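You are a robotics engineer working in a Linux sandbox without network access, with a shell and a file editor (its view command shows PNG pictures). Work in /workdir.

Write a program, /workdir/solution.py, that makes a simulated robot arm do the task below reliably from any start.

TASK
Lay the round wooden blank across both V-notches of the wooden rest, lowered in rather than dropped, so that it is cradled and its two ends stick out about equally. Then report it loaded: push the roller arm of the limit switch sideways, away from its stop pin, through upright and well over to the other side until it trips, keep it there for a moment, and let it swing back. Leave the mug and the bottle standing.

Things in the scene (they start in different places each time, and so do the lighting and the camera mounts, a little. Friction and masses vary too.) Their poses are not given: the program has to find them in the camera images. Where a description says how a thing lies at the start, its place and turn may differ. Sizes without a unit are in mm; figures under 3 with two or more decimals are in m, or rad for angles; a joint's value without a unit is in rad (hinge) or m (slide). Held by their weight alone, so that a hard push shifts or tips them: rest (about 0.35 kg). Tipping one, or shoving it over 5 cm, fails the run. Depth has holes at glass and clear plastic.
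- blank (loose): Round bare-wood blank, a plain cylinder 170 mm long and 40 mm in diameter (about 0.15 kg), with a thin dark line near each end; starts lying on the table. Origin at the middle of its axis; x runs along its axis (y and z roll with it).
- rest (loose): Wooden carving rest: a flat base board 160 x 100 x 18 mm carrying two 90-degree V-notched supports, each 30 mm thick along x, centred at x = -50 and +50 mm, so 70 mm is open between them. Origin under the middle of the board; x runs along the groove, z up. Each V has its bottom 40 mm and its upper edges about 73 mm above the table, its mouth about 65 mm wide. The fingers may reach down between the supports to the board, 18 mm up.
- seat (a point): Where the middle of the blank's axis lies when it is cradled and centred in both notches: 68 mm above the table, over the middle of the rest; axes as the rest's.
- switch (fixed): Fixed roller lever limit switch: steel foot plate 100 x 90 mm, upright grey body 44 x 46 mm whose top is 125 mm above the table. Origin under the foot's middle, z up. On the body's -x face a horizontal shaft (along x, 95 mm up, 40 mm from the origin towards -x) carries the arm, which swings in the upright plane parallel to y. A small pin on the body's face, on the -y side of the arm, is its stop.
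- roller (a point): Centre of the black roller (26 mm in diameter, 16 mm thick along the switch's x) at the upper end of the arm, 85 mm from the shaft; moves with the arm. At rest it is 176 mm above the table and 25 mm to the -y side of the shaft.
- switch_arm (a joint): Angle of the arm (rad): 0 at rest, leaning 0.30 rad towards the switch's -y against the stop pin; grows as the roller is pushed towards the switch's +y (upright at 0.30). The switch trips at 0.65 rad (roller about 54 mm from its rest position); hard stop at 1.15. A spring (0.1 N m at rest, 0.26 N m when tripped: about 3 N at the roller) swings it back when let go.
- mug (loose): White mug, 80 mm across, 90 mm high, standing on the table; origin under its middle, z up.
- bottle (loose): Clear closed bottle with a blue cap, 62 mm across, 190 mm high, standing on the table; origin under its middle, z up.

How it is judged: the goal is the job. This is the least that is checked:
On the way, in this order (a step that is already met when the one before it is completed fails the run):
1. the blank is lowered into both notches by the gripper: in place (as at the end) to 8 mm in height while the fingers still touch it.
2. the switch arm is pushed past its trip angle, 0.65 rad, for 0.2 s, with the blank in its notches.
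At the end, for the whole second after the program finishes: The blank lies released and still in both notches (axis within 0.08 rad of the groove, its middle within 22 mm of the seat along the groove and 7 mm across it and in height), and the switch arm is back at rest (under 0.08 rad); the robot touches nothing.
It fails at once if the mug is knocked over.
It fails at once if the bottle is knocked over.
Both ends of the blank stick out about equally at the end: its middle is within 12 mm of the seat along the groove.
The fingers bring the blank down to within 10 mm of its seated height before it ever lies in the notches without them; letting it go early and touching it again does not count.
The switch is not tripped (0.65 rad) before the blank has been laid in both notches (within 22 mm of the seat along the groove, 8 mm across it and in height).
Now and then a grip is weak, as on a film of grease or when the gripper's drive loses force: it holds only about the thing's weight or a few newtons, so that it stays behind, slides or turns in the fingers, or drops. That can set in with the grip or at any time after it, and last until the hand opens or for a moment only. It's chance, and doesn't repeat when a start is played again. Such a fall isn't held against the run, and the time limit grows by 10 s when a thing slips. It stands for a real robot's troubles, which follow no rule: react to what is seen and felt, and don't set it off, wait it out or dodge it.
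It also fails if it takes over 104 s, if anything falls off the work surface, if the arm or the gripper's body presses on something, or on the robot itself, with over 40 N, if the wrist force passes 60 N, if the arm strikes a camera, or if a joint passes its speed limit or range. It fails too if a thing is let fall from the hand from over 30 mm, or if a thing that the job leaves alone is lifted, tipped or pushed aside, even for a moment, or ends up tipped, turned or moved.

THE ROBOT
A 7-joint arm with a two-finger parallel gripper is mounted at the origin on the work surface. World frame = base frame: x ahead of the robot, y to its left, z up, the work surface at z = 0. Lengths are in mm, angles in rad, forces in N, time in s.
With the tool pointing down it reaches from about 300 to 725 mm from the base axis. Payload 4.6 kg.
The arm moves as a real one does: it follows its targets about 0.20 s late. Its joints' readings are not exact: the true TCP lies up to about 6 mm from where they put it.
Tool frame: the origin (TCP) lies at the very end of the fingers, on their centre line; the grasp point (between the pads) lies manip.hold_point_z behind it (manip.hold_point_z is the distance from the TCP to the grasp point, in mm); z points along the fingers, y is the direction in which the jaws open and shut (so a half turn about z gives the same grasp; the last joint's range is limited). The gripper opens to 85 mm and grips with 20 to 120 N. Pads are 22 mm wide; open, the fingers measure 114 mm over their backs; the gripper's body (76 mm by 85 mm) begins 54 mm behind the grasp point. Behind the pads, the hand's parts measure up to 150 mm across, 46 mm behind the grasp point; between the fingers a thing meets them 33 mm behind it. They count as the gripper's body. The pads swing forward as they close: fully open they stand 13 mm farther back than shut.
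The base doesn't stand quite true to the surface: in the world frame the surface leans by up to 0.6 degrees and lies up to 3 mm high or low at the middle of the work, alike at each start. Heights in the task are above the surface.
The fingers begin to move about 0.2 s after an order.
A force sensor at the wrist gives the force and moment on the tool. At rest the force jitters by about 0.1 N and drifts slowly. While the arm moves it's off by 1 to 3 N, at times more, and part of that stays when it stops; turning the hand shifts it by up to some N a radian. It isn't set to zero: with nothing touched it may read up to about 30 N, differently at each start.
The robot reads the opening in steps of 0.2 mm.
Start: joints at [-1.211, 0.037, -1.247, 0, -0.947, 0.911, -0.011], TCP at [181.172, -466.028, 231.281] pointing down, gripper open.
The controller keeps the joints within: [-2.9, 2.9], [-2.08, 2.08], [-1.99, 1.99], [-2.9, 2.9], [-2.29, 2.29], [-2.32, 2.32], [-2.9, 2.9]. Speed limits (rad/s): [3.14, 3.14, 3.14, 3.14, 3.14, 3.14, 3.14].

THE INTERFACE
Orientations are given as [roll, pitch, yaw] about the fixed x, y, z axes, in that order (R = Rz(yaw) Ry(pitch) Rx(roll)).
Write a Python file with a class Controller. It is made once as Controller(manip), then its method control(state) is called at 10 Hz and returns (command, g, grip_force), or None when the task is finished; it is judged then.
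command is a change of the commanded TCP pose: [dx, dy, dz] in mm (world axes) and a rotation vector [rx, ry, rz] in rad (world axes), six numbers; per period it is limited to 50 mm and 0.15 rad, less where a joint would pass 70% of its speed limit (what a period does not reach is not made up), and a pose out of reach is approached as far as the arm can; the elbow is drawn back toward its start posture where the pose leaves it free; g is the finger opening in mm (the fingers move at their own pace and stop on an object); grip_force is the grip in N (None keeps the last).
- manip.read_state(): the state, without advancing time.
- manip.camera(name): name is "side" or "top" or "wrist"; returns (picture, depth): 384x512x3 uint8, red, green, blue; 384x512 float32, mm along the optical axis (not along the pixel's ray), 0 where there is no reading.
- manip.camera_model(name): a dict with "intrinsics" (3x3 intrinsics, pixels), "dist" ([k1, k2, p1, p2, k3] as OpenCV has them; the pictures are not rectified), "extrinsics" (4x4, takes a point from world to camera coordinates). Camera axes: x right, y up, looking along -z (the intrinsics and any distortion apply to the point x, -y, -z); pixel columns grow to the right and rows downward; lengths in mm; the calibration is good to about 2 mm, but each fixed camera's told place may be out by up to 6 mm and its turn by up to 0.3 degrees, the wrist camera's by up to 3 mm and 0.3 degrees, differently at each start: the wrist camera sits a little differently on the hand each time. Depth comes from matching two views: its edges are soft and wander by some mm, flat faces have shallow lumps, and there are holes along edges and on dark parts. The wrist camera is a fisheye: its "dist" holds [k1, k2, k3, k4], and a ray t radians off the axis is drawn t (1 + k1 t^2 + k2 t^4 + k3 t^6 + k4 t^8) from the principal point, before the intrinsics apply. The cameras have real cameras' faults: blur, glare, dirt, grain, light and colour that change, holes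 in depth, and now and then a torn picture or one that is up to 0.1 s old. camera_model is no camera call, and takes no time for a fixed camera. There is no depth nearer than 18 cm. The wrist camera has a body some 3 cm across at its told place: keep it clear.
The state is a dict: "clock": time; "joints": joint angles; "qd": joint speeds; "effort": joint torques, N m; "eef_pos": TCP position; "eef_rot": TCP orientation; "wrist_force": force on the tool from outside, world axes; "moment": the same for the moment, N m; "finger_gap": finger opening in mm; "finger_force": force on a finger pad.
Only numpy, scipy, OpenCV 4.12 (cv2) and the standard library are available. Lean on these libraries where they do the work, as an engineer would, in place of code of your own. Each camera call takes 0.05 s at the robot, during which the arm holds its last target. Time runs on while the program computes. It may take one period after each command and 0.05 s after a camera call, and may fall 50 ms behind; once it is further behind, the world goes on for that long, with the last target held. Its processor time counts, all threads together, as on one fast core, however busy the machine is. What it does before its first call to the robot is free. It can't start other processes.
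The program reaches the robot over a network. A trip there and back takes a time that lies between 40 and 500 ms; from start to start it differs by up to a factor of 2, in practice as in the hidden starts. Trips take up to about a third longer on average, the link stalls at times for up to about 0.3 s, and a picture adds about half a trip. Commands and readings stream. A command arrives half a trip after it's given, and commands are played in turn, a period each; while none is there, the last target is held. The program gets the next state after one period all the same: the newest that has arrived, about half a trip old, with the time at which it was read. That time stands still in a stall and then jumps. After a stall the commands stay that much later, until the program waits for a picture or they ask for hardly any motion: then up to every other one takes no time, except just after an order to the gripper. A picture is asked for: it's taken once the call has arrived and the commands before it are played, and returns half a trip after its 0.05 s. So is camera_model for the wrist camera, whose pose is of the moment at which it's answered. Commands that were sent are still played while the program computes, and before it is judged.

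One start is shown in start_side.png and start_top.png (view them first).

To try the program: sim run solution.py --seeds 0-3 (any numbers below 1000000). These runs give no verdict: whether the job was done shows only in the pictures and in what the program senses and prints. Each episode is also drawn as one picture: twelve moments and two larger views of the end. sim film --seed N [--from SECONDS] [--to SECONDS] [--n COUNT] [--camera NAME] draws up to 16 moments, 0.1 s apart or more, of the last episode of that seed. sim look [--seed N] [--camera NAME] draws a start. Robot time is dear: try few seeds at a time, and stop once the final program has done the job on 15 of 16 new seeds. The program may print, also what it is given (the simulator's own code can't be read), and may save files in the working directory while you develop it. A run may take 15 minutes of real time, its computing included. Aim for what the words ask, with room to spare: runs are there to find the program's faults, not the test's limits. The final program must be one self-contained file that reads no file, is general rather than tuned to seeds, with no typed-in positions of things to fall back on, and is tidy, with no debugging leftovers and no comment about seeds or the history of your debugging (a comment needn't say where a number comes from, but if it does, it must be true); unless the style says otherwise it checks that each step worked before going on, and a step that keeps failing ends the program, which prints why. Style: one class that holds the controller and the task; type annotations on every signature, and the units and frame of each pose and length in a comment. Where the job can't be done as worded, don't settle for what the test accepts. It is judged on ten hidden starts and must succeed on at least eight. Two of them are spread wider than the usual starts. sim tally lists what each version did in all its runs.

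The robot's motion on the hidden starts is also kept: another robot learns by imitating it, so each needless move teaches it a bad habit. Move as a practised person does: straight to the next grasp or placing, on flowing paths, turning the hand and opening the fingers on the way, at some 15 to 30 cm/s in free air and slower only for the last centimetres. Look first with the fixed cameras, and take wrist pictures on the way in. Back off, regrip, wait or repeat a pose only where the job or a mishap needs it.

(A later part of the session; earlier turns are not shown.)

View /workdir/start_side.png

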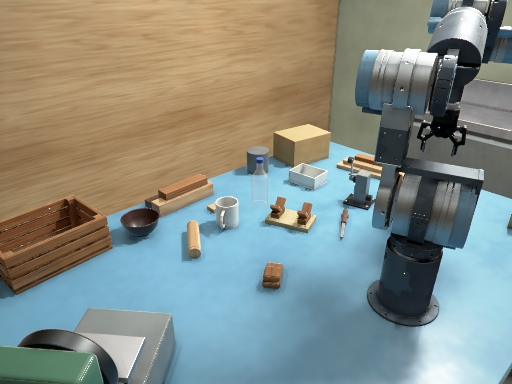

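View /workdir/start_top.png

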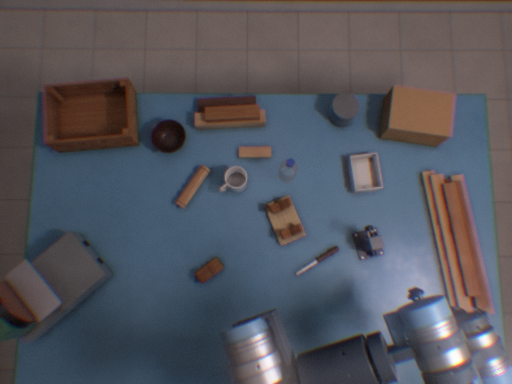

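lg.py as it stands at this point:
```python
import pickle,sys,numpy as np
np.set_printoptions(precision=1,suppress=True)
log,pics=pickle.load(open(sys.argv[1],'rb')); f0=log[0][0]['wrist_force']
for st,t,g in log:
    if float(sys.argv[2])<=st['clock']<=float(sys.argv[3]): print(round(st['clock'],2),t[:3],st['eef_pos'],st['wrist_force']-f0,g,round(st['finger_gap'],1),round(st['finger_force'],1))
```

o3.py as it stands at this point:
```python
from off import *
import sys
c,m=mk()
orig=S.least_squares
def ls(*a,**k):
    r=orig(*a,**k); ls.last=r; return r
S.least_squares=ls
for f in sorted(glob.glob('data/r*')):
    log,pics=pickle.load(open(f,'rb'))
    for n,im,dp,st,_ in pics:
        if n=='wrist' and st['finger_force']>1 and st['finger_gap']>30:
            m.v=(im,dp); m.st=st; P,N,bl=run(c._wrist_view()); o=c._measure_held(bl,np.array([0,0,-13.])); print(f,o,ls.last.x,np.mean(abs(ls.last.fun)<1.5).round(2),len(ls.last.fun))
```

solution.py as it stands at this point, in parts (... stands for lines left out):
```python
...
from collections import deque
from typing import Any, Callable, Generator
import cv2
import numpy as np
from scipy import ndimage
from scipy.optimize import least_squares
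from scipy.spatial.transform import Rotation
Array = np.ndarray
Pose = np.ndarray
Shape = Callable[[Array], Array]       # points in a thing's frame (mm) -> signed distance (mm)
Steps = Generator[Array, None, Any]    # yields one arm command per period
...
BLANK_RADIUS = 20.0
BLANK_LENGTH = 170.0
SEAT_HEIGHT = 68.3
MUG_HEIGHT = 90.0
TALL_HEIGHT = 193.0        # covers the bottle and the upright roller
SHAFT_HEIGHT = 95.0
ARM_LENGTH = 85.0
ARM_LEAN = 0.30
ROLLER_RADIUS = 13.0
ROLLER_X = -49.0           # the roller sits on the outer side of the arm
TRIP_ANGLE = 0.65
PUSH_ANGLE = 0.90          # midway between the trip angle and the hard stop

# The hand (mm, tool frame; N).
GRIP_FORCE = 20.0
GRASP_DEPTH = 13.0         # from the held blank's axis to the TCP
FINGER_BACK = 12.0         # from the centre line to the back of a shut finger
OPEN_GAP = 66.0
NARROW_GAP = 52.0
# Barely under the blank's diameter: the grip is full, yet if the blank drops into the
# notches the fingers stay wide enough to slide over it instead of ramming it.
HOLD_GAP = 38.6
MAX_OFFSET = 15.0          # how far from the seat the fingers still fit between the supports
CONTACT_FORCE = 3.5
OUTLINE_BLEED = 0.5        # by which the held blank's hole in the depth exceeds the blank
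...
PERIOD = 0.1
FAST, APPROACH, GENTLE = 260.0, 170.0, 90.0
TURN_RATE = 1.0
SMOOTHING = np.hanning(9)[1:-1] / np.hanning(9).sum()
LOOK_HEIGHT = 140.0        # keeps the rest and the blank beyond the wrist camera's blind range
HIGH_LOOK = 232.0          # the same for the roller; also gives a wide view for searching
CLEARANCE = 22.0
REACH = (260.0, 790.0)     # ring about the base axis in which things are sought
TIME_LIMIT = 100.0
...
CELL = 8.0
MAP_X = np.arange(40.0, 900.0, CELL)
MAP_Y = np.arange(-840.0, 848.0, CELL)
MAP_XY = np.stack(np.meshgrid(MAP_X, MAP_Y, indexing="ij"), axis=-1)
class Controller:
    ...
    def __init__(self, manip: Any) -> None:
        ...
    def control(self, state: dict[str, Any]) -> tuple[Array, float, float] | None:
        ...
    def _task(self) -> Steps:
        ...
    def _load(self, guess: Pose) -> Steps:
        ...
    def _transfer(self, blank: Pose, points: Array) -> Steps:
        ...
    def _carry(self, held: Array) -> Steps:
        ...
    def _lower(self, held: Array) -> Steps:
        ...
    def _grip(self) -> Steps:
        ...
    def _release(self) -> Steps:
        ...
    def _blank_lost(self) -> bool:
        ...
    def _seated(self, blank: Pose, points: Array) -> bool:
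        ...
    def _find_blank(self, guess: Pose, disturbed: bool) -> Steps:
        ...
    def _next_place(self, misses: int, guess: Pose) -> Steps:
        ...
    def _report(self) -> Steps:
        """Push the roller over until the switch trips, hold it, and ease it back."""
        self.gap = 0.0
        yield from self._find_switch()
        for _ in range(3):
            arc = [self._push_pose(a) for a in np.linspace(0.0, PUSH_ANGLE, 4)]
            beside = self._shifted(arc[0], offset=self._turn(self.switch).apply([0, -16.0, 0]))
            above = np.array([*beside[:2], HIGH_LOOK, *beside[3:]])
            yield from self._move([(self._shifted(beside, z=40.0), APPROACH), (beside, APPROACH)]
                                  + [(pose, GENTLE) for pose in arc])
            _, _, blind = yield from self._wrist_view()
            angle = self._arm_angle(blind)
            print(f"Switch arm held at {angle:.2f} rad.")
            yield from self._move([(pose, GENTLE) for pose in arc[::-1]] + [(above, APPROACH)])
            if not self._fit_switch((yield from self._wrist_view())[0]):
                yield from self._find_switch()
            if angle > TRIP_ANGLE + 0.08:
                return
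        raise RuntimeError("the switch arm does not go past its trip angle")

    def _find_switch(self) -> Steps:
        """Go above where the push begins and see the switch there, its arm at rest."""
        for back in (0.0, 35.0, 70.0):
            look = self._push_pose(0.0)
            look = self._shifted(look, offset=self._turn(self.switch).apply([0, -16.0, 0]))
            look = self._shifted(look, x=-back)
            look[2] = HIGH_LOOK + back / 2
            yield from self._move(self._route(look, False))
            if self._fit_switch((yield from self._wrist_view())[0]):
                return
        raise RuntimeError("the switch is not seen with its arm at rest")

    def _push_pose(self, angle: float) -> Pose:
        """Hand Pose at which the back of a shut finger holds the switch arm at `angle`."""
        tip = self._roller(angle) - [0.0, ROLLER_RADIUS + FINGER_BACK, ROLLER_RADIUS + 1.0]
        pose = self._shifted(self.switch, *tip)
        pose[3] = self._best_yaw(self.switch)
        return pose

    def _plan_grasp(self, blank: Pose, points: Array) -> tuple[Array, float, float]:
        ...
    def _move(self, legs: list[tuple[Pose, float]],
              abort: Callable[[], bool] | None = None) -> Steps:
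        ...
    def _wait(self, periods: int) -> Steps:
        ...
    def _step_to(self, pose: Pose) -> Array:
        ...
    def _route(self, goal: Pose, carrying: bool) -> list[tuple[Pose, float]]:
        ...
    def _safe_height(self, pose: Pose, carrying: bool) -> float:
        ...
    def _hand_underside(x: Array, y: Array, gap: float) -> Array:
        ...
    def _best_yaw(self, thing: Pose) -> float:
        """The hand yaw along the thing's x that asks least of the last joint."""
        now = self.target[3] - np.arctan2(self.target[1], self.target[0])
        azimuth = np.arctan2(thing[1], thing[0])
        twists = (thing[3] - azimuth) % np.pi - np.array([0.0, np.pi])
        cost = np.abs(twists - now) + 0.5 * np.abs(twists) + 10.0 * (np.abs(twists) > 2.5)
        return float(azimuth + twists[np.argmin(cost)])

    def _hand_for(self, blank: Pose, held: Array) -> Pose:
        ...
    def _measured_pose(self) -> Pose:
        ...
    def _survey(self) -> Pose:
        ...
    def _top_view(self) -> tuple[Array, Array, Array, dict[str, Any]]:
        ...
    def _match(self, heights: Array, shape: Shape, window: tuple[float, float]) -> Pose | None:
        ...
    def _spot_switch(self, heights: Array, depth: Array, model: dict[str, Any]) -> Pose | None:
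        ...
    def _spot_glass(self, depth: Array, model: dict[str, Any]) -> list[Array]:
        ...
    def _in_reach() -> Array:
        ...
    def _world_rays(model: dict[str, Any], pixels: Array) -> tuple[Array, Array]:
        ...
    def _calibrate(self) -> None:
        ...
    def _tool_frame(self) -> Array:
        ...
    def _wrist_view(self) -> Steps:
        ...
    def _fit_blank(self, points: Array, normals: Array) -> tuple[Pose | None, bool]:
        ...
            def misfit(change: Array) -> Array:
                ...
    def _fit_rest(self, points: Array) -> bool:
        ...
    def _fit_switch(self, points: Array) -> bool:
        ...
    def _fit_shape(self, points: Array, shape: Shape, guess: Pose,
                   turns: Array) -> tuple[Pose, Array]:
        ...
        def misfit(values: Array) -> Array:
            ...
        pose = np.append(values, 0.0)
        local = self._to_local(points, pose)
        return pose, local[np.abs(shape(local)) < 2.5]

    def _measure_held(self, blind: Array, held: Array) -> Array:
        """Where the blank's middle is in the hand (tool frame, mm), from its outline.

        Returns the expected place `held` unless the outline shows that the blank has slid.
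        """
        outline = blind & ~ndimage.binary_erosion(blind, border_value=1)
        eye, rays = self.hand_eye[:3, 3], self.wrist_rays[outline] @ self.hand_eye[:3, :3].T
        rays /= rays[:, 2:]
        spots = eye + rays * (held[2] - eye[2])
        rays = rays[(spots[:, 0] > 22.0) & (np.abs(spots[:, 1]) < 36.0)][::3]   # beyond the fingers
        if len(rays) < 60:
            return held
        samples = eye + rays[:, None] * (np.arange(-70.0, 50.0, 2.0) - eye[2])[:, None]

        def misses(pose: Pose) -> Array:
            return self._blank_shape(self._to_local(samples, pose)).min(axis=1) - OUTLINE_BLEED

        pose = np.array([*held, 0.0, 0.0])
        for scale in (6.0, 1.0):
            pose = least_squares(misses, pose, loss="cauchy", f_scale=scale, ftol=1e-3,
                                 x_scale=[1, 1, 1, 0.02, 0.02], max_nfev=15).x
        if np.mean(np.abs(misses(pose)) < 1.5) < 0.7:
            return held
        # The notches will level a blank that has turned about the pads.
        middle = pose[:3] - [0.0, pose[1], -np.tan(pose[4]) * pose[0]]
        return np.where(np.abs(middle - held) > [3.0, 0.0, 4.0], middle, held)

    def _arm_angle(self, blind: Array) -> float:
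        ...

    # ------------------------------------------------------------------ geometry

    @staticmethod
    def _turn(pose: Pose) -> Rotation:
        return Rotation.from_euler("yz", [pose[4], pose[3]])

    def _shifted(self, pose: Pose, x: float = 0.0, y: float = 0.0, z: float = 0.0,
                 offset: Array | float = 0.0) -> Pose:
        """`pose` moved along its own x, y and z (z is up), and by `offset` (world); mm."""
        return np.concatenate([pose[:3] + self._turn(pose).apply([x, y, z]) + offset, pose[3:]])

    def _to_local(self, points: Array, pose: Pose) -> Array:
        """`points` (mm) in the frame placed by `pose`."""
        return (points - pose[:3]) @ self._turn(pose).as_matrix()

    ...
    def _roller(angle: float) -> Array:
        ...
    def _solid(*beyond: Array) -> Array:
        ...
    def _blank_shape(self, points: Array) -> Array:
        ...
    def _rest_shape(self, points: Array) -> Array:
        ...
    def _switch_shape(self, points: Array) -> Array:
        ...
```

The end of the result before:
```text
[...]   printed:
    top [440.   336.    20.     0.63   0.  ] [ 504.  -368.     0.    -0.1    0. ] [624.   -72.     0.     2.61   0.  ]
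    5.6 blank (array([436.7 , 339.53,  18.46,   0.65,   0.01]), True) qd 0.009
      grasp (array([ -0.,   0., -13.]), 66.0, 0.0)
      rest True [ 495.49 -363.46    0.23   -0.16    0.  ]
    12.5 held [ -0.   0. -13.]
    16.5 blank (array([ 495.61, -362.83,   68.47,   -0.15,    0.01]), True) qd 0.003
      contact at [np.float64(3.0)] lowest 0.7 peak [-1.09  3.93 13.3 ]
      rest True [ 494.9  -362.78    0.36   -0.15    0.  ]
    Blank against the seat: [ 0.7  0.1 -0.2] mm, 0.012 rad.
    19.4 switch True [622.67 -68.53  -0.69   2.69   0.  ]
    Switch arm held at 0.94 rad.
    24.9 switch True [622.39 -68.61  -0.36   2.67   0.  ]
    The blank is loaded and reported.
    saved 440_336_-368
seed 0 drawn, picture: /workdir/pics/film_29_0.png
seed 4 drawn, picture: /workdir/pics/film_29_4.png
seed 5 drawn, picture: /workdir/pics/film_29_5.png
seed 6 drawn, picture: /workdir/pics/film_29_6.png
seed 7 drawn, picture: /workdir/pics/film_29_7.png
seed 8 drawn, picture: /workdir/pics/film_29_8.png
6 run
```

```bash
cd /workdir; python3 lg.py data/r472_-176*.pkl 4.8 7.2; echo; python3 lg.py data/r552_-248*.pkl 5.6 7.7; echo;  python3 lg.py data/r552_-248*.pkl 11.4 13.2; echo;  python3 lg.py data/r552_-248*.pkl 16.9 18.5
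```

```text
4.83 [ 459.4 -169.7   16.9] [ 461.7 -170.9   68. ] [-0.7  0.1 -0.7] 66.0 66.0 0.0
4.93 [ 459.4 -169.7   11.9] [ 460.8 -170.4   55.9] [-0.2  0.8  0.2] 66.0 66.0 0.0
5.02 [ 459.4 -169.7    9. ] [ 460.3 -170.1   47.3] [-0.4 -0.4 -0.2] 66.0 66.0 0.0
5.12 [ 459.4 -169.7    7.8] [ 459.9 -169.9   37.2] [-2.  -0.1 -0.5] 66.0 66.0 0.0
5.22 [ 459.4 -169.7    7.5] [ 459.8 -169.8   28.8] [-0.1 -0.5 -0. ] 66.0 66.0 0.0
5.33 [ 459.4 -169.7    7.5] [ 459.7 -169.7   20.8] [-0.7 -0.  -0.3] 38.6 66.0 0.0
5.44 [ 459.4 -169.7    7.5] [ 459.6 -169.6   14.7] [-1.1  0.1  0.2] 38.6 66.0 0.0
5.53 [ 459.4 -169.7    7.5] [ 459.5 -169.6   11.3] [-0.6 -0.1 -0.1] 38.6 66.0 0.0
5.63 [ 459.4 -169.7    7.5] [ 459.5 -169.6    9.2] [-1.1  0.2  0. ] 38.6 66.0 0.0
5.73 [ 459.4 -169.7    7.5] [ 459.6 -169.6    8.2] [-0.5 -0.1  0.5] 38.6 66.0 0.0
5.83 [ 459.4 -169.7    7.5] [ 459.6 -169.6    7.8] [-0.7 -0.  -0.2] 38.6 62.4 0.0
5.93 [ 459.4 -169.7    7.5] [ 459.5 -169.6    7.6] [-0.6  0.3 -0.1] 38.6 46.6 0.0
6.03 [ 459.4 -169.7    8.2] [ 459.6 -169.6    7.6] [-3.8  0.6 15.7] 38.6 39.3 19.0
6.1 [ 459.4 -169.7   10.9] [ 459.6 -169.6    7.6] [-4.4  1.2 15.5] 38.6 39.3 19.0
6.22 [ 459.4 -169.7   17.3] [ 459.6 -169.6    7.6] [-5.6  1.4 15.2] 38.6 39.3 19.0
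6.33 [ 459.4 -169.7   27.9] [ 459.7 -169.7    7.6] [-4.   1.7 12.8] 38.6 39.3 18.8
6.44 [ 459.4 -169.7   42.2] [ 459.9 -169.7    7.7] [-3.6  1.7 10.8] 38.6 39.3 18.8
6.53 [ 459.4 -169.7   58.5] [ 459.8 -169.7    7.8] [-0.7 -0.1 -1.9] 38.6 39.3 20.4
6.62 [ 459.4 -169.5   75.4] [ 459.4 -169.5    9.3] [-1.1  0.1 -2.4] 38.6 39.3 20.4
6.73 [ 459.9 -168.1   91.3] [ 459.2 -169.4   15.2] [-0.9 -0.3 -2.2] 38.6 39.3 20.4
6.82 [ 461.3 -163.7  105. ] [ 459.3 -169.5   22.8] [-0.5 -0.2 -2.7] 38.6 39.3 20.4
6.93 [ 464.2 -154.9  115.3] [ 459.6 -169.6   37.2] [-0.8  0.2 -1.6] 38.6 39.3 20.4
7.01 [ 468.6 -141.3  121.9] [ 459.8 -169.6   48.3] [-0.9 -0.3 -1.7] 38.6 39.3 20.4
7.12 [ 474.2 -123.8  125.7] [ 460.  -169.4   65.5] [-1.1  0.5 -1.4] 38.6 39.3 20.4

5.64 [ 543.6 -241.9    5.8] [ 544.1 -241.8   16.2] [-0.1  0.2 -0.5] 38.6 66.0 0.0
5.73 [ 543.6 -241.9    5.8] [ 544.  -241.8   11.7] [-0.5  0.3  0.2] 38.6 66.0 0.0
5.83 [ 543.6 -241.9    5.8] [ 543.9 -241.8    8.7] [-1.   0.1  0.1] 38.6 66.0 0.0
5.92 [ 543.6 -241.9    5.8] [ 544.  -241.8    7.1] [-0.4  0.4 -0.1] 38.6 66.0 0.0
6.03 [ 543.6 -241.9    5.8] [ 544.  -241.8    6.2] [-0.4  0.1  0.3] 38.6 66.0 0.0
6.11 [ 543.6 -241.9    5.8] [ 544.  -241.8    6. ] [-0.3  0.3 -0. ] 38.6 59.0 0.0
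6.21 [ 543.6 -241.9    5.8] [ 544.  -241.8    5.8] [-0.5  0.4 -0.1] 38.6 44.2 0.0
6.34 [ 543.6 -241.9    6.4] [ 544.1 -241.8    5.8] [-1.9  0.8 12.1] 38.6 39.3 19.3
6.43 [ 543.6 -241.9    9.1] [ 544.1 -241.8    5.8] [ 0.4 -0.2  0.3] 38.6 39.3 20.8
6.53 [ 543.6 -241.9   15.5] [ 544.1 -241.8    5.7] [-0.6  0.5  0.6] 38.6 39.6 8.4
6.64 [ 543.6 -241.9   26.1] [ 544.2 -241.8    5.6] [-0.4  0.3  0.7] 38.6 39.8 5.7
6.73 [ 543.6 -241.9   40.4] [ 544.2 -241.9    5.6] [-0.1  0.   0.8] 38.6 39.8 5.7
6.83 [ 543.6 -241.9   56.8] [ 543.9 -241.7    5.6] [0.1 0.1 0.2] 38.6 39.8 5.7
6.93 [ 543.6 -241.8   73.7] [ 543.6 -241.6    6.1] [-0.3  0.1 -0.9] 38.6 39.8 5.6
7.0 [ 543.8 -240.9   89.8] [ 543.5 -241.5    8.2] [-0.4  0.2 -0.9] 38.6 39.8 5.3
7.13 [ 544.3 -237.6  103.8] [ 543.7 -241.6   17. ] [-0.8  0.2 -0.4] 38.6 39.8 2.8
7.22 [ 545.4 -231.4  114.5] [ 543.9 -241.7   25.8] [-0.1  0.2 -0.3] 38.6 38.6 0.0
7.33 [ 546.8 -223.1  121.2] [ 544.1 -241.8   41.5] [ 0.4  0.5 -0.6] 38.6 38.6 0.0
7.44 [ 548.2 -215.1  124.4] [ 544.3 -241.8   58.5] [-0.7 -0.  -0.7] 38.6 38.6 0.0
7.53 [ 549.1 -209.4  125.6] [ 544.4 -241.5   73.2] [-0.9  0.4  0.2] 38.6 38.6 0.0
7.63 [ 549.6 -206.7  125.9] [ 544.7 -239.8   88.5] [ 0.2  0.6 -0.4] 38.6 38.6 0.0

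11.63 [ 543.2 -240.8    6. ] [ 543.2 -241.1    6.5] [-0.2 -0.   0.1] 38.6 66.0 0.0
11.73 [ 543.2 -240.8    6. ] [ 543.2 -241.1    6.3] [-0.3 -0.  -0. ] 38.6 54.1 0.0
11.83 [ 543.2 -240.8    6.6] [ 543.2 -241.1    6.2] [0.  1.4 6. ] 38.6 39.6 6.9
11.93 [ 543.2 -240.8    9.3] [ 543.2 -241.1    6.2] [-2.3  1.4 13.4] 38.6 39.3 19.2
12.04 [ 543.2 -240.8   15.7] [ 543.2 -241.     6.1] [-0.1  0.4  1.1] 38.6 39.3 20.7
12.15 [ 543.2 -240.8   26.3] [ 543.3 -241.1    6.1] [-0.4  0.3 -0.2] 38.6 39.8 3.1
12.22 [ 543.2 -240.8   40.6] [ 543.3 -241.1    6. ] [-0.5  0.2 -0. ] 38.6 39.9 2.5
12.35 [ 543.2 -240.8   57. ] [ 543.3 -241.1    6. ] [-0.4  0.1  0.1] 38.6 39.9 2.4
12.45 [ 543.2 -240.7   73.9] [ 543.1 -241.     6.6] [-0.4  0.  -0.4] 38.6 39.9 2.3
12.53 [ 543.3 -239.8   90. ] [ 542.8 -240.8    9.6] [-0.4  0.1 -0.6] 38.6 39.9 2.2
12.64 [ 543.9 -236.5  104. ] [ 542.9 -240.9   17.3] [-0.1  0.7 -1. ] 38.6 39.9 1.0
12.74 [ 545.  -230.2  114.5] [ 543.2 -241.    28.1] [ 0.2  0.2 -0.6] 38.6 38.6 0.0
12.84 [ 546.4 -222.   121.2] [ 543.4 -241.1   41.9] [-0.6  1.   0. ] 38.6 38.6 0.0
12.94 [ 547.8 -214.   124.5] [ 543.5 -241.2   57.4] [-1.   0.4  0. ] 38.6 38.6 0.0
13.04 [ 548.8 -208.3  125.6] [ 543.5 -241.    73.5] [-0.5 -0.5 -0.4] 38.6 38.6 0.0
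13.14 [ 549.2 -205.7  125.9] [ 543.8 -239.4   88.8] [-1.4  0.1  0.1] 38.6 38.6 0.0

16.91 [ 543.5 -241.     6. ] [ 543.5 -241.2   11.9] [-0.6  0.1  0.2] 38.6 66.0 0.0
17.0 [ 543.5 -241.     6. ] [ 543.5 -241.2    9. ] [-0.3 -0.1 -0. ] 38.6 66.0 0.0
17.1 [ 543.5 -241.     6. ] [ 543.5 -241.2    7.3] [-0.2  0.3 -0.2] 38.6 66.0 0.0
17.19 [ 543.5 -241.     6. ] [ 543.5 -241.2    6.7] [-0.3  0.2  0.1] 38.6 66.0 0.0
17.31 [ 543.5 -241.     6. ] [ 543.5 -241.2    6.3] [-0.2  0.2  0.1] 38.6 55.4 0.0
17.38 [ 543.5 -241.     6. ] [ 543.5 -241.2    6.2] [-0.4  0.2 -0.2] 38.6 44.2 0.0
17.51 [ 543.5 -241.     6.6] [ 543.6 -241.2    6.2] [-2.2  1.5 14.1] 38.6 39.3 19.2
17.57 [ 543.5 -241.     9.4] [ 543.6 -241.2    6.2] [-2.2  1.2 14.2] 38.6 39.3 19.2
17.7 [ 543.5 -241.    15.7] [ 543.6 -241.2    6.2] [-2.4  1.4 13.9] 38.6 39.3 19.2
17.8 [ 543.5 -241.    26.4] [ 543.6 -241.2    6.2] [-2.5  1.4 14.2] 38.6 39.3 19.2
17.87 [ 543.5 -241.    40.6] [ 543.5 -241.2    6.2] [-2.2  1.4 13.7] 38.6 39.3 19.2
17.96 [ 543.5 -241.    57. ] [ 543.6 -241.2    6.2] [-2.3  1.4 13.9] 38.6 39.3 19.2
18.08 [ 543.5 -240.8   73.9] [ 543.6 -241.3    6.4] [-0.4  0.2 -1.2] 38.6 39.3 20.3
18.2 [ 543.7 -239.9   90. ] [ 543.1 -241.     9.4] [-0.   0.1 -1.5] 38.6 39.3 20.3
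18.29 [ 544.2 -236.6  104. ] [ 543.2 -241.1   15.7] [-0.9 -0.2 -2. ] 38.6 39.3 20.3
18.41 [ 545.4 -229.7  114.6] [ 543.5 -241.2   28. ] [ 0.1  0.8 -1.2] 38.6 39.3 20.3
18.5 [ 547.3 -218.8  121.6] [ 543.7 -241.2   40.6] [ 0.1  0.1 -0.9] 38.6 39.3 20.3
```

```bash
cd /workdir; python3 lg.py data/r472_-176*.pkl 7.2 23.5 | awk '{print}' | cut -c1-110 | awk 'NR<55 || NR>88'; sim film --seed 0 --from 16.5 --to 21.5 --n 16 --camera wrist
```

```text
7.22 [ 480.5 -104.4  127.9] [ 460.5 -168.1   82.5] [-0.8  0.1 -1.9] 38.6 39.3 20.4
7.33 [486.9 -84.4 129.7] [ 461.8 -164.    97.7] [-0.6 -0.7 -1.9] 38.6 39.3 20.4
7.42 [493.4 -64.4 131.4] [ 463.8 -158.   107.3] [-1.9 -0.1 -1.3] 38.6 39.3 20.4
7.53 [499.9 -44.4 133.2] [ 468.  -144.7  117.1] [-1.   0.1 -1.9] 38.6 39.3 20.4
7.62 [506.3 -24.6 135. ] [ 472.1 -132.2  121.8] [-1.4 -0.5 -2.3] 38.6 39.3 20.4
7.72 [512.3  -5.9 136.7] [ 478.3 -113.3  126.2] [-2.1  0.3 -2.4] 38.6 39.3 20.4
7.83 [517.4   9.9 138.1] [483.9 -94.1 128.7] [-1.2  0.6 -2.5] 38.6 39.3 20.4
7.93 [521.1  21.3 139.1] [490.6 -72.8 130.9] [-1.8  1.5 -0.9] 38.6 39.3 20.4
8.03 [523.2  27.8 139.7] [497.  -53.  132.8] [-1.9 -1.3 -2.5] 38.6 39.3 20.4
8.12 [524.1  30.4 139.9] [502.8 -35.  134.5] [-2.7 -0.5 -1.4] 38.6 39.3 20.4
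8.23 [524.2  31.  140. ] [509.3 -14.8 136.3] [-1.9 -0.4 -1.1] 38.6 39.3 20.4
8.32 [524.2  31.  140. ] [514.    0.4 137.7] [-1.8 -2.2 -1.3] 38.6 39.3 20.4
8.43 [524.2  31.  140. ] [518.4  14.5 138.9] [-2.7 -1.3 -1.9] 38.6 39.3 20.4
8.5 [524.7  30.1 139.8] [520.4  20.8 139.5] [-1.9 -0.4 -1.9] 38.6 39.3 20.4
9.05 [527.3  26.8 139.2] [524.3  30.9 140. ] [-2.2 -1.4 -2. ] 38.6 39.3 20.4
9.15 [533.2  19.1 137.8] [524.3  31.  139.9] [-2.1 -1.3 -2. ] 38.6 39.3 20.4
9.26 [543.    6.4 135.4] [524.3  31.1 139.9] [-2.3 -1.3 -1.9] 38.6 39.3 20.4
9.33 [556.  -10.5 132.2] [524.5  31.1 139.9] [-2.1 -1.1 -2. ] 38.6 39.3 20.4
9.45 [570.1 -28.8 127.7] [525.3  30.3 139.7] [-2.3 -0.8 -1.8] 38.6 39.3 20.4
9.54 [582.5 -44.8 121.1] [527.7  27.2 139.2] [-2.3 -0.6 -2.6] 38.6 39.3 20.4
9.66 [591.4 -56.4 111.7] [534.2  19.  137.7] [-1.5 -1.9 -1.5] 38.6 39.3 20.4
9.74 [596.5 -63.  100. ] [539.8  11.7 136.3] [-2.7 -0.6 -1.9] 38.6 39.3 20.4
9.85 [598.6 -65.7  87.6] [549.8  -1.3 133.9] [-2.6 -0.6 -1.2] 38.6 39.3 20.4
9.96 [599.  -66.3  76.6] [563.  -17.9 129.9] [-3.  -0.8 -2.5] 38.6 39.3 20.4
10.04 [599.  -66.3  68.3] [573.2 -31.1 125.5] [-1.9 -0.5 -1.9] 38.6 39.3 20.4
10.16 [599.  -66.3  62.7] [585.2 -47.  116.4] [-2.3 -0.6 -2.6] 38.6 39.3 20.4
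10.27 [599.  -66.3  59.2] [592.  -57.  105.3] [-2.9 -1.7 -2.2] 38.6 39.3 20.4
10.35 [599.  -66.3  56.9] [595.8 -61.6  96.1] [-1.8 -2.4 -2.4] 38.6 39.3 20.4
10.46 [599.  -66.3  55.8] [598.4 -64.4  84.5] [-1.8 -1.3 -2.4] 38.6 39.3 20.4
10.56 [599.  -66.3  55.3] [598.9 -65.4  74.9] [-1.9 -1.3 -2. ] 38.6 39.3 20.4
10.66 [599.  -66.3  55.3] [599.1 -65.7  67.7] [-1.5 -1.9 -1.8] 38.6 39.3 20.4
10.77 [599.  -66.3  55.1] [599.2 -65.9  62.3] [-2.6 -1.4 -1.7] 38.6 39.3 20.4
10.86 [599.  -66.3  54.9] [599.3 -65.9  59.4] [-2.3 -1.5 -2. ] 38.6 39.3 20.4
10.95 [599.  -66.3  54.7] [599.3 -66.   57.4] [-1.9 -1.4 -2.1] 38.6 39.3 20.4
11.03 [599.  -66.3  54.5] [599.2 -66.   56.4] [-2.1 -1.4 -1.9] 38.6 39.3 20.4
11.16 [599.  -66.3  54.3] [599.3 -66.1  55.7] [-2.4 -1.3 -1.7] 38.6 39.3 20.4
11.26 [599.  -66.3  54.1] [599.3 -66.1  55.4] [-2.2 -2.  -1.1] 38.6 39.3 20.5
11.36 [599.  -66.3  53.9] [599.4 -66.1  55.1] [-2.2 -1.9 -0.8] 38.6 39.3 20.5
11.45 [599.  -66.3  53.7] [599.5 -66.1  54.9] [-2.2 -2.2 -0.4] 38.6 39.3 20.6
11.56 [599.  -66.3  53.5] [599.6 -66.2  54.8] [-2.3 -3.3  1.3] 38.6 39.3 20.7
11.65 [599.  -66.3  53.5] [599.6 -66.2  54.6] [-2.7 -3.3  3.5] 66.0 39.3 20.8
11.74 [599.  -66.3  53.5] [599.7 -66.2  54.6] [-4.2 -3.3  6.8] 66.0 39.3 21.1
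11.86 [599.  -66.3  54.1] [599.7 -66.2  54.6] [-5.1 -2.9 10.8] 66.0 39.3 21.5
11.96 [599.  -66.3  56.8] [599.7 -66.3  54.5] [-5.9 -3.  13.5] 66.0 39.3 21.7
12.05 [599.  -66.3  63.2] [599.7 -66.2  54.5] [-6.9 -2.9 15.7] 66.0 39.3 21.9
12.16 [599.  -66.3  74. ] [599.8 -66.2  54.3] [-2.4 -0.7  0.1] 66.0 41.7 0.0
12.25 [599.1 -66.3  88.8] [599.6 -66.2  53.6] [-2.1 -1.  -0. ] 66.0 54.9 0.0
12.34 [599.2 -66.3 105.1] [599.3 -66.2  53.5] [-2.  -1.1  0.1] 66.0 65.7 0.0
12.46 [599.3 -66.3 119.9] [598.6 -66.   54.7] [-2.6 -0.8 -0.2] 66.0 66.0 0.0
12.54 [599.5 -66.3 130.7] [598.7 -66.   58.8] [-2.1 -0.7 -0.3] 66.0 66.0 0.0
12.65 [599.6 -66.2 137. ] [599. -66.  68.] [-2.  -1.  -0.2] 66.0 66.0 0.0
12.76 [599.6 -66.2 139.5] [599.3 -66.1  81.3] [-2.5 -1.3 -0. ] 66.0 66.0 0.0
12.86 [599.6 -66.2 140. ] [599.6 -66.1  96. ] [-2.6 -1.3 -0.5] 66.0 66.0 0.0
12.96 [599.6 -66.2 140. ] [599.9 -66.1 110.5] [-1.9 -1.4  0.9] 66.0 66.0 0.0
17.37 [604.  175.2 173.5] [610.3 179.9 227.8] [-0.3 -3.7  0.1] 0.0 0.0 0.0
17.46 [599.7 172.  166.8] [610.2 179.8 222. ] [-0.2 -3.4 -0.1] 0.0 0.0 0.0
17.55 [593.7 167.8 164.1] [609.4 179.6 213.2] [-0.1 -2.8 -0.6] 0.0 0.0 0.0
17.67 [586.9 162.9 163.9] [608.2 179.  199. ] [-0.8 -2.9  0. ] 0.0 0.0 0.0
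17.76 [579.6 157.8 164.4] [606.6 178.  187.6] [-0.7 -3.6 -0.7] 0.0 0.0 0.0
17.87 [572.4 152.6 164.4] [604.  176.2 177.1] [ 0.2 -3.  -0.3] 0.0 0.0 0.0
17.97 [565.2 147.5 163.7] [600.5 173.5 170.5] [-0.2 -2.8  0.4] 0.0 0.0 0.0
18.07 [558.1 142.5 162. ] [595.6 169.8 166.7] [-0.2 -2.7  0.1] 0.0 0.0 0.0
18.17 [551.3 137.6 159.6] [591.9 166.8 167.2] [ 5.   9.4 23.4] 0.0 -0.0 9.5
18.27 [545.3 133.3 156.9] [587.1 163.4 169.1] [ 7.2 14.8 43.9] 0.0 -0.0 16.3
18.37 [540.6 130.  154.4] [577.2 156.9 166.6] [ 2.2 -2.2  4.1] 0.0 -0.0 1.6
18.47 [537.5 127.7 152.6] [569.  151.  164.3] [ 1.9 -1.4  2.1] 0.0 -0.0 1.4
18.57 [535.9 126.6 151.6] [562.1 145.9 162.9] [ 1.4 -1.   3.4] 0.0 -0.0 1.4
18.68 [535.3 126.2 151.3] [554.7 140.5 160.7] [ 2.  -1.2  2.9] 0.0 -0.0 1.5
18.77 [535.2 126.1 151.3] [548.9 136.3 158.3] [ 1.4 -1.4  3.2] 0.0 -0.0 1.5
18.87 [535.2 126.1 151.3] [543.7 132.5 155.8] [ 1.4 -0.3  2.5] 0.0 -0.0 1.5
18.95 [535.2 126.1 151.3] [540.4 130.2 154.1] [ 1.6 -0.3  2.4] 0.0 -0.0 1.6
19.06 [535.6 126.7 151.3] [537.6 128.2 152.5] [ 1.1 -0.4  2.8] 0.0 -0.0 1.6
19.59 [536.6 127.4 151.9] [535.3 126.6 151.2] [0.7 1.5 2. ] 0.0 -0.0 1.7
19.68 [539.  129.  153.4] [535.3 126.5 151.2] [0.7 1.7 1.9] 0.0 -0.0 1.8
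19.79 [543.  131.8 155.6] [535.3 126.5 151.2] [0.6 1.8 2. ] 0.0 -0.0 1.8
19.87 [548.6 135.7 158.4] [535.3 126.5 151.2] [0.7 1.4 2.1] 0.0 -0.0 1.8
19.98 [555.1 140.3 161.1] [535.4 126.5 151.2] [0.7 0.7 1.9] 0.0 -0.0 1.6
20.09 [562.1 145.3 163.1] [536.3 126.9 151.7] [ 1.1  2.6 -0.9] 0.0 -0.0 2.2
20.18 [569.3 150.4 164.2] [538.4 128.3 152.8] [ 0.8  2.7 -1.1] 0.0 -0.0 2.2
20.29 [576.4 155.5 164.8] [541.8 130.5 154.6] [ 1.7  2.3 -3.8] 0.0 -0.0 2.5
20.36 [583.3 160.4 166. ] [544.7 132.4 156. ] [ 2.   0.1 -4.3] 0.0 -0.0 2.2
20.45 [589.4 164.8 169.7] [549.8 135.6 158.3] [ 2.3 -1.1 -3.5] 0.0 -0.0 1.8
20.58 [594.6 168.5 177.3] [558.7 141.8 161.6] [ 2.7 -2.9 -2.2] 0.0 -0.0 1.3
20.68 [598.8 171.5 188.8] [565.6 146.9 163.2] [ 2.4 -3.3 -2.3] 0.0 -0.0 1.0
20.79 [602.1 173.8 202.4] [573.2 152.5 164.4] [ 1.1 -3.5 -1.6] 0.0 -0.0 0.8
20.88 [604.6 175.6 215. ] [579.3 156.9 165.7] [ 1.2 -3.2 -1.5] 0.0 -0.0 0.7
20.98 [606.4 176.8 224.2] [585.1 161.1 168.4] [ 1.3 -3.5 -1.4] 0.0 -0.0 0.5
21.07 [607.3 177.5 229.4] [590.7 165.2 174.1] [ 1.2 -3.4 -0.8] 0.0 -0.0 0.3
21.19 [607.7 177.8 231.6] [596.1 169.  184.9] [ 0.3 -3.7  0.3] 0.0 0.0 0.0
21.26 [607.8 177.9 232. ] [598.8 170.9 192.6] [ 0.8 -3.7  0.1] 0.0 0.0 0.0
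21.37 [607.8 177.9 232. ] [602.4 173.4 205.6] [-0.4 -3.4  0.4] 0.0 0.0 0.0
21.49 [607.8 177.9 232. ] [605.2 175.4 218.3] [-0.7 -3.5 -0.1] 0.0 0.0 0.0
21.57 [607.8 177.4 231.8] [606.4 176.3 224.2] [-0.4 -2.9  0.1] 0.0 0.0 0.0
picture: /workdir/pics/part_2_0.png
```

View /workdir/pics/part_2_0.png

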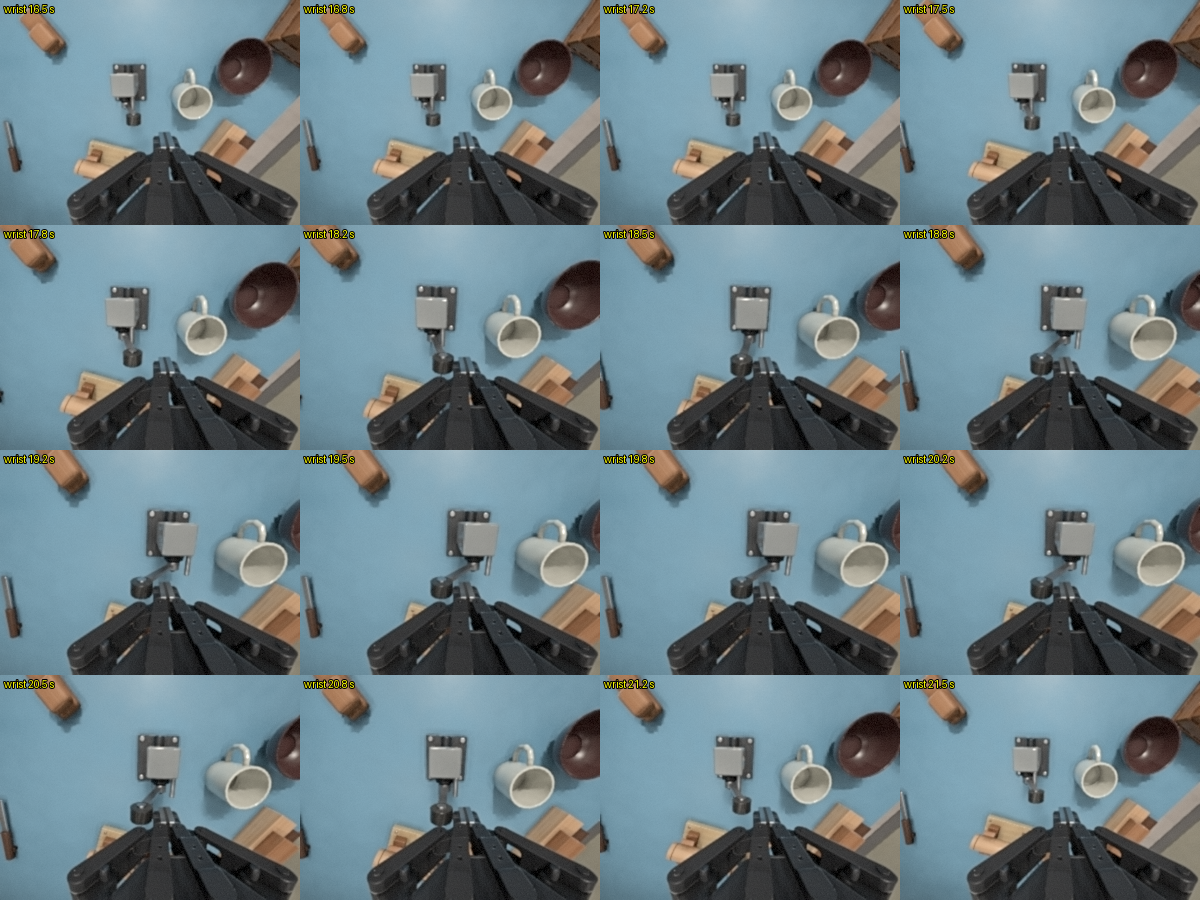

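```bash
cd /workdir; python3 - <<'E'
s=open('solution.py').read()
def rep(a,b):
    global s
    assert s.count(a)==1,a
    s=s.replace(a,b)
rep("FINGER_BACK = 12.0         # from the centre line to the back of a shut finger\n","""FINGER_BACK = 14.5         # from the centre line to the back of a shut finger
FINGER_DIP = 19.0          # TCP below the roller's centre: the fingertip's bevel would jam on it
""")
i=s.index("            arc = [self._push_pose"); j=s.index("            _, _, blind = yield from self._wrist_view()\n            angle")
s=s[:i]+'''            arc = [self._push_pose(angle) for angle in np.linspace(0.0, PUSH_ANGLE, 4)]
            above, beside = self._run_up()
            yield from self._move([(self._shifted(beside, z=45.0), APPROACH), (beside, APPROACH)]
                                  + [(pose, GENTLE) for pose in arc])
'''+s[j:]
rep('''            look = self._push_pose(0.0)
            look = self._shifted(look, offset=self._turn(self.switch).apply([0, -16.0, 0]))
            look = self._shifted(look, x=-back)
            look[2] = HIGH_LOOK + back / 2
''','''            look = self._shifted(self._run_up()[0], x=-back, z=back / 2)
''')
rep('''        tip = self._roller(angle) - [0.0, ROLLER_RADIUS + FINGER_BACK, ROLLER_RADIUS + 1.0]
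        pose = self._shifted(self.switch, *tip)
        pose[3] = self._best_yaw(self.switch)
        return pose
''','''        tip = self._roller(angle) - [0.0, ROLLER_RADIUS + FINGER_BACK + short, FINGER_DIP]
        pose = self._shifted(self.switch, *tip)
        pose[3] = self._best_yaw(self.switch)
        return pose

    def _run_up(self) -> tuple[Pose, Pose]:
        """Hand Poses above and beside the resting roller, from where the push rises into it."""
        beside = self._shifted(self._push_pose(0.0, short=24.0), z=-4.0)
        return self._shifted(beside, z=HIGH_LOOK - beside[2]), beside
''')
rep('''angle: float) -> Pose:
        """Hand Pose at which the back of a shut finger holds the switch arm at `angle`."""''','''angle: float, short: float = 0.0) -> Pose:
        """Hand Pose with a finger's back `short` mm from the roller at `angle` (rad)."""''')
rep('''    def _shifted(self, pose: Pose, x: float = 0.0, y: float = 0.0, z: float = 0.0,
                 offset: Array | float = 0.0) -> Pose:
        """`pose` moved along its own x, y and z (z is up), and by `offset` (world); mm."""
        return np.concatenate([pose[:3] + self._turn(pose).apply([x, y, z]) + offset, pose[3:]])''','''    def _shifted(self, pose: Pose, x: float = 0.0, y: float = 0.0, z: float = 0.0) -> Pose:
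        """`pose` moved along its own x, y and z (mm; z is up, also for the hand)."""
        return np.concatenate([pose[:3] + self._turn(pose).apply([x, y, z]), pose[3:]])''')
rep('''        cost = np.abs(twists - now) + 0.5 * np.abs(twists) + 10.0 * (np.abs(twists) > 2.5)
''','''        cost = np.abs(twists - now) + 0.5 * np.abs(azimuth + twists - self.target[3])
        cost += 0.5 * np.abs(twists) + 10.0 * (np.abs(twists) > 2.5)
''')
rep('''that asks least of the last joint."""''','''that needs least turning, within the wrist's range."""''')
rep('''        if np.mean(np.abs(misses(pose)) < 1.5) < 0.7:
            return held
        # The notches will level a blank that has turned about the pads.
        middle = pose[:3] - [0.0, pose[1], -np.tan(pose[4]) * pose[0]]
        return np.where(np.abs(middle - held) > [3.0, 0.0, 4.0], middle, held)
''','''        fits = np.abs(misses(pose)) < 1.5
        on_end = fits & (np.abs(misses(self._shifted(pose, x=5.0))) > 2.5)
        if fits.mean() < 0.7 or np.count_nonzero(on_end) < 12:
            return held
        # The notches will level a blank that has turned about the pads. The outline gives
        # the height less exactly than the grasp did, so only a clear slide down counts.
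        height = pose[2] + np.tan(pose[4]) * pose[0]
        return np.array([pose[0], 0.0, height if height > held[2] + 3.0 else held[2]])
''')
rep("Returns the expected place `held` unless the outline shows that the blank has slid.","Returns the expected place `held` if the outline is not clear.")
open('solution.py','w').write(s)
E
python3 o3.py | cut -c1-60
cat > inj_tail.py <<'E'
Dev=Controller
class Controller(Dev):
    n=0; plan=None; done=False
    def control(s,st):
        r=super().control(st)
        if r is None: return r
        if s.plan is None: s.plan=np.random.default_rng(int(abs(st['wrist_force'][0])*10)).uniform(*RANGE)
        if not s.done and st['finger_force']>1 and s.gap==HOLD_GAP or 0<s.n and not s.done: s.n+=1
        if s.n>=s.plan*10 and not s.done:
            if s.n<s.plan*10+1: print('INJECT',round(st['clock'],1),s.target)
            if s.n>=s.plan*10+3: s.done=True
            return r[0],max(r[1],43.),r[2]
        return r
E
(cat solution.py dev_tail.py inj_tail.py; echo "RANGE=(1.2,4.2)") > inj.py; sim run inj.py --seeds 0,9-11
```

```text
data/r440_336_-368.pkl [ -2.59   0.   -13.  ] [ -2.59  -1.36
data/r448_-272_296.pkl [ -1.78   0.   -13.  ] [ -1.78   0.11
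data/r464_88_-240.pkl [ -1.23   0.   -13.  ] [ -1.23  -2.24 
data/r472_-176_-64.pkl [ -1.44   0.   -13.  ] [ -1.44   0.82
data/r488_216_56.pkl [  1.4   0.  -13. ] [  1.4    0.53 -11.
data/r520_240_-80.pkl [ -0.93   0.   -13.  ] [ -0.93   0.26 
data/r528_136_-240.pkl [ -1.78   0.   -13.  ] [ -1.78   0.41
data/r552_-248_32.pkl [ -0.79   0.   -13.  ] [ -0.79  -1.22 
data/r608_-104_-392.pkl [ -0.18   0.   -13.  ] [ -0.18  -0.0
seed 0: ran (32.98 s, 0.41 s of it while the program computed)
  peaks (forces smoothed over 0.04 s; joint_speed as a share of its limit): {'wrist_N': 16.06, 'joint_speed': 0.41}
  printed:
    top [ 472.   -176.     20.     -0.73    0.  ] [616.   -64.     0.     0.21   0.  ] [528.   184.     0.     2.16   0.  ]
    3.6 blank (array([ 459.44, -169.76,   20.54,   -0.79,    0.01]), True) qd 0.003
      grasp (array([ -0.,   0., -13.]), 66.0, 0.0)
    INJECT 8.5 [524.24  31.   140.     0.21   0.  ]
      rest True [599.32 -66.01  -0.91   0.27   0.  ]
    9.0 held [-1.43  0.   -9.59]
    The blank slipped out of the fingers.
    12.8 blank (array([525.14,  31.64,  20.31,   0.22,   0.02]), True) qd 0.004
    13.4 blank (array([525.28,  31.26,  20.03,   0.21,   0.01]), True) qd 0.004
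      grasp (array([ -0.,   0., -13.]), 66.0, 0.0)
      rest True [599.11 -66.85  -0.33   0.27   0.  ]
    18.5 held [ -0.67   0.   -13.  ]
    23.1 blank (array([601.69, -66.58,  68.6 ,   0.28,   0.01]), True) qd 0.01
      contact at [np.float64(0.5)] lowest -0.5 peak [-2.31  2.47 10.04]
      rest True [598.49 -67.57   0.79   0.28   0.  ]
    Blank against the seat: [ 3.4  0.1 -0.5] mm, 0.013 rad.
    25.8 switch True [522.53 183.85  -0.26   2.15   0.  ]
    Switch arm held at 0.94 rad.
    31.5 switch True [521.71 183.2    0.23   2.17   0.  ]
    The blank is loaded and reported.
    saved 472_-176_-64
seed 9: ran (22.9 s, 0.36 s of it while the program computed)
  peaks (forces smoothed over 0.04 s; joint_speed as a share of its limit): {'wrist_N': 38.62, 'joint_speed': 0.23}
  printed:
    top [ 472.  -360.    20.     0.1    0. ] [456.     8.     0.     0.52   0.  ] [408.   264.     0.     2.11   0.  ]
    3.5 blank (array([ 464.67, -359.72,   20.59,    0.19,    0.01]), True) qd 0.005
      grasp (array([ -0.,   0., -13.]), 66.0, 0.0)
      rest True [445.91   4.22   1.14   0.51   0.  ]
    8.8 held [ -2.25   0.   -13.  ]
    INJECT 9.8 [447.88   5.29  80.     0.51   0.  ]
    12.8 blank (array([448.77,   4.44,  69.35,   0.5 ,   0.01]), True) qd 0.004
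      contact at [np.float64(4.7)] lowest 0.8 peak [-8.39  3.8  38.39]
      rest True [446.41   3.02   1.57   0.5    0.  ]
    Blank against the seat: [ 2.8  0.1 -0.5] mm, 0.009 rad.
    15.7 switch True [400.16 253.66   1.1    2.28   0.  ]
    Switch arm held at 0.87 rad.
    21.4 switch True [399.65 253.15   1.46   2.28   0.  ]
    The blank is loaded and reported.
    saved 472_-360_8
seed 10: ran (22.77 s, 0.24 s of it while the program computed)
  peaks (forces smoothed over 0.04 s; joint_speed as a share of its limit): {'wrist_N': 38.17, 'joint_speed': 0.26}
  printed:
    top [ 464.   -280.     20.     -0.52    0.  ] [536.    32.     0.     0.42   0.  ] [520.   336.     0.     2.91   0.  ]
    3.4 blank (array([ 465.73, -273.72,   16.95,   -0.54,    0.01]), True) qd 0.005
      grasp (array([ -0.,   0., -13.]), 66.0, 0.0)
      rest True [528.91  30.47  -3.38   0.42   0.  ]
    8.9 held [ -0.83   0.   -13.  ]
    INJECT 9.9 [529.66  30.76  78.54   0.42   0.  ]
    12.9 blank (array([529.62,  33.08,  65.26,   0.42,   0.01]), True) qd 0.006
      contact at [np.float64(5.4)] lowest 0.7 peak [-8.27  3.72 38.03]
      rest True [528.22  32.95  -3.07   0.42   0.  ]
    Blank against the seat: [ 1.3 -0.4  0. ] mm, 0.013 rad.
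    15.7 switch True [510.31 336.69  -4.75   2.84   0.  ]
    Switch arm held at 0.92 rad.
    21.3 switch True [510.7  336.09  -4.37   2.83   0.  ]
    The blank is loaded and reported.
    saved 464_-280_32
seed 11: ran (43.43 s, 0.33 s of it while the program computed)
  peaks (forces smoothed over 0.04 s; joint_speed as a share of its limit): {'wrist_N': 11.19, 'joint_speed': 0.23}
  printed:
    top [544.   344.    20.    -0.84   0.  ] [ 512.   -248.      0.     -0.42    0.  ] [504.    80.     0.    -2.99   0.  ]
    5.5 blank (array([544.46, 348.81,  15.38,  -0.87,  -0.  ]), True) qd 0.016
      grasp (array([ -0.,   0., -13.]), 66.0, 0.0)
      rest True [ 509.59 -243.19   -2.17   -0.45    0.  ]
    12.3 held [  0.05   0.   -13.  ]
    INJECT 12.5 [ 535.6  -151.06  137.74   -0.42   -0.  ]
    The blank slipped out of the fingers.
    16.3 blank (array([ 521.07, -171.37,   17.77,   -0.44,    0.01]), True) qd 0.005
    17.9 blank (array([ 522.07, -171.65,   16.8 ,   -0.43,    0.01]), True) qd 0.003
      grasp (array([-12.,   0.,   3.]), 66.0, 40.0)
    The blank is hemmed in: drawing it clear.
    24.0 blank (array([ 538.14, -137.35,   16.6 ,   -0.44,    0.01]), True) qd 0.006
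      grasp (array([ -0.,   0., -13.]), 52.0, 0.0)
      rest True [ 508.49 -244.86   -1.03   -0.45    0.  ]
    28.3 held [ -0.98   0.   -13.  ]
    33.5 blank (array([ 509.46, -245.93,   66.41,   -0.44,    0.01]), True) qd 0.004
      contact at [np.float64(-0.3)] lowest -1.6 peak [1.39 2.61 4.7 ]
      rest True [ 508.91 -245.76   -1.96   -0.44    0.  ]
    Blank against the seat: [0.6 0.1 0.1] mm, 0.011 rad.
    36.5 switch True [497.11  77.42  -2.68   3.18   0.  ]
    Switch arm held at 0.94 rad.
    42.0 switch True [496.87  77.71  -2.29   3.18   0.  ]
    The blank is loaded and reported.
    saved 544_344_-248
seed 0 drawn, picture: /workdir/pics/film_33_0.png
seed 9 drawn, picture: /workdir/pics/film_33_9.png
seed 10 drawn, picture: /workdir/pics/film_33_10.png
seed 11 drawn, picture: /workdir/pics/film_33_11.png
4 run
```

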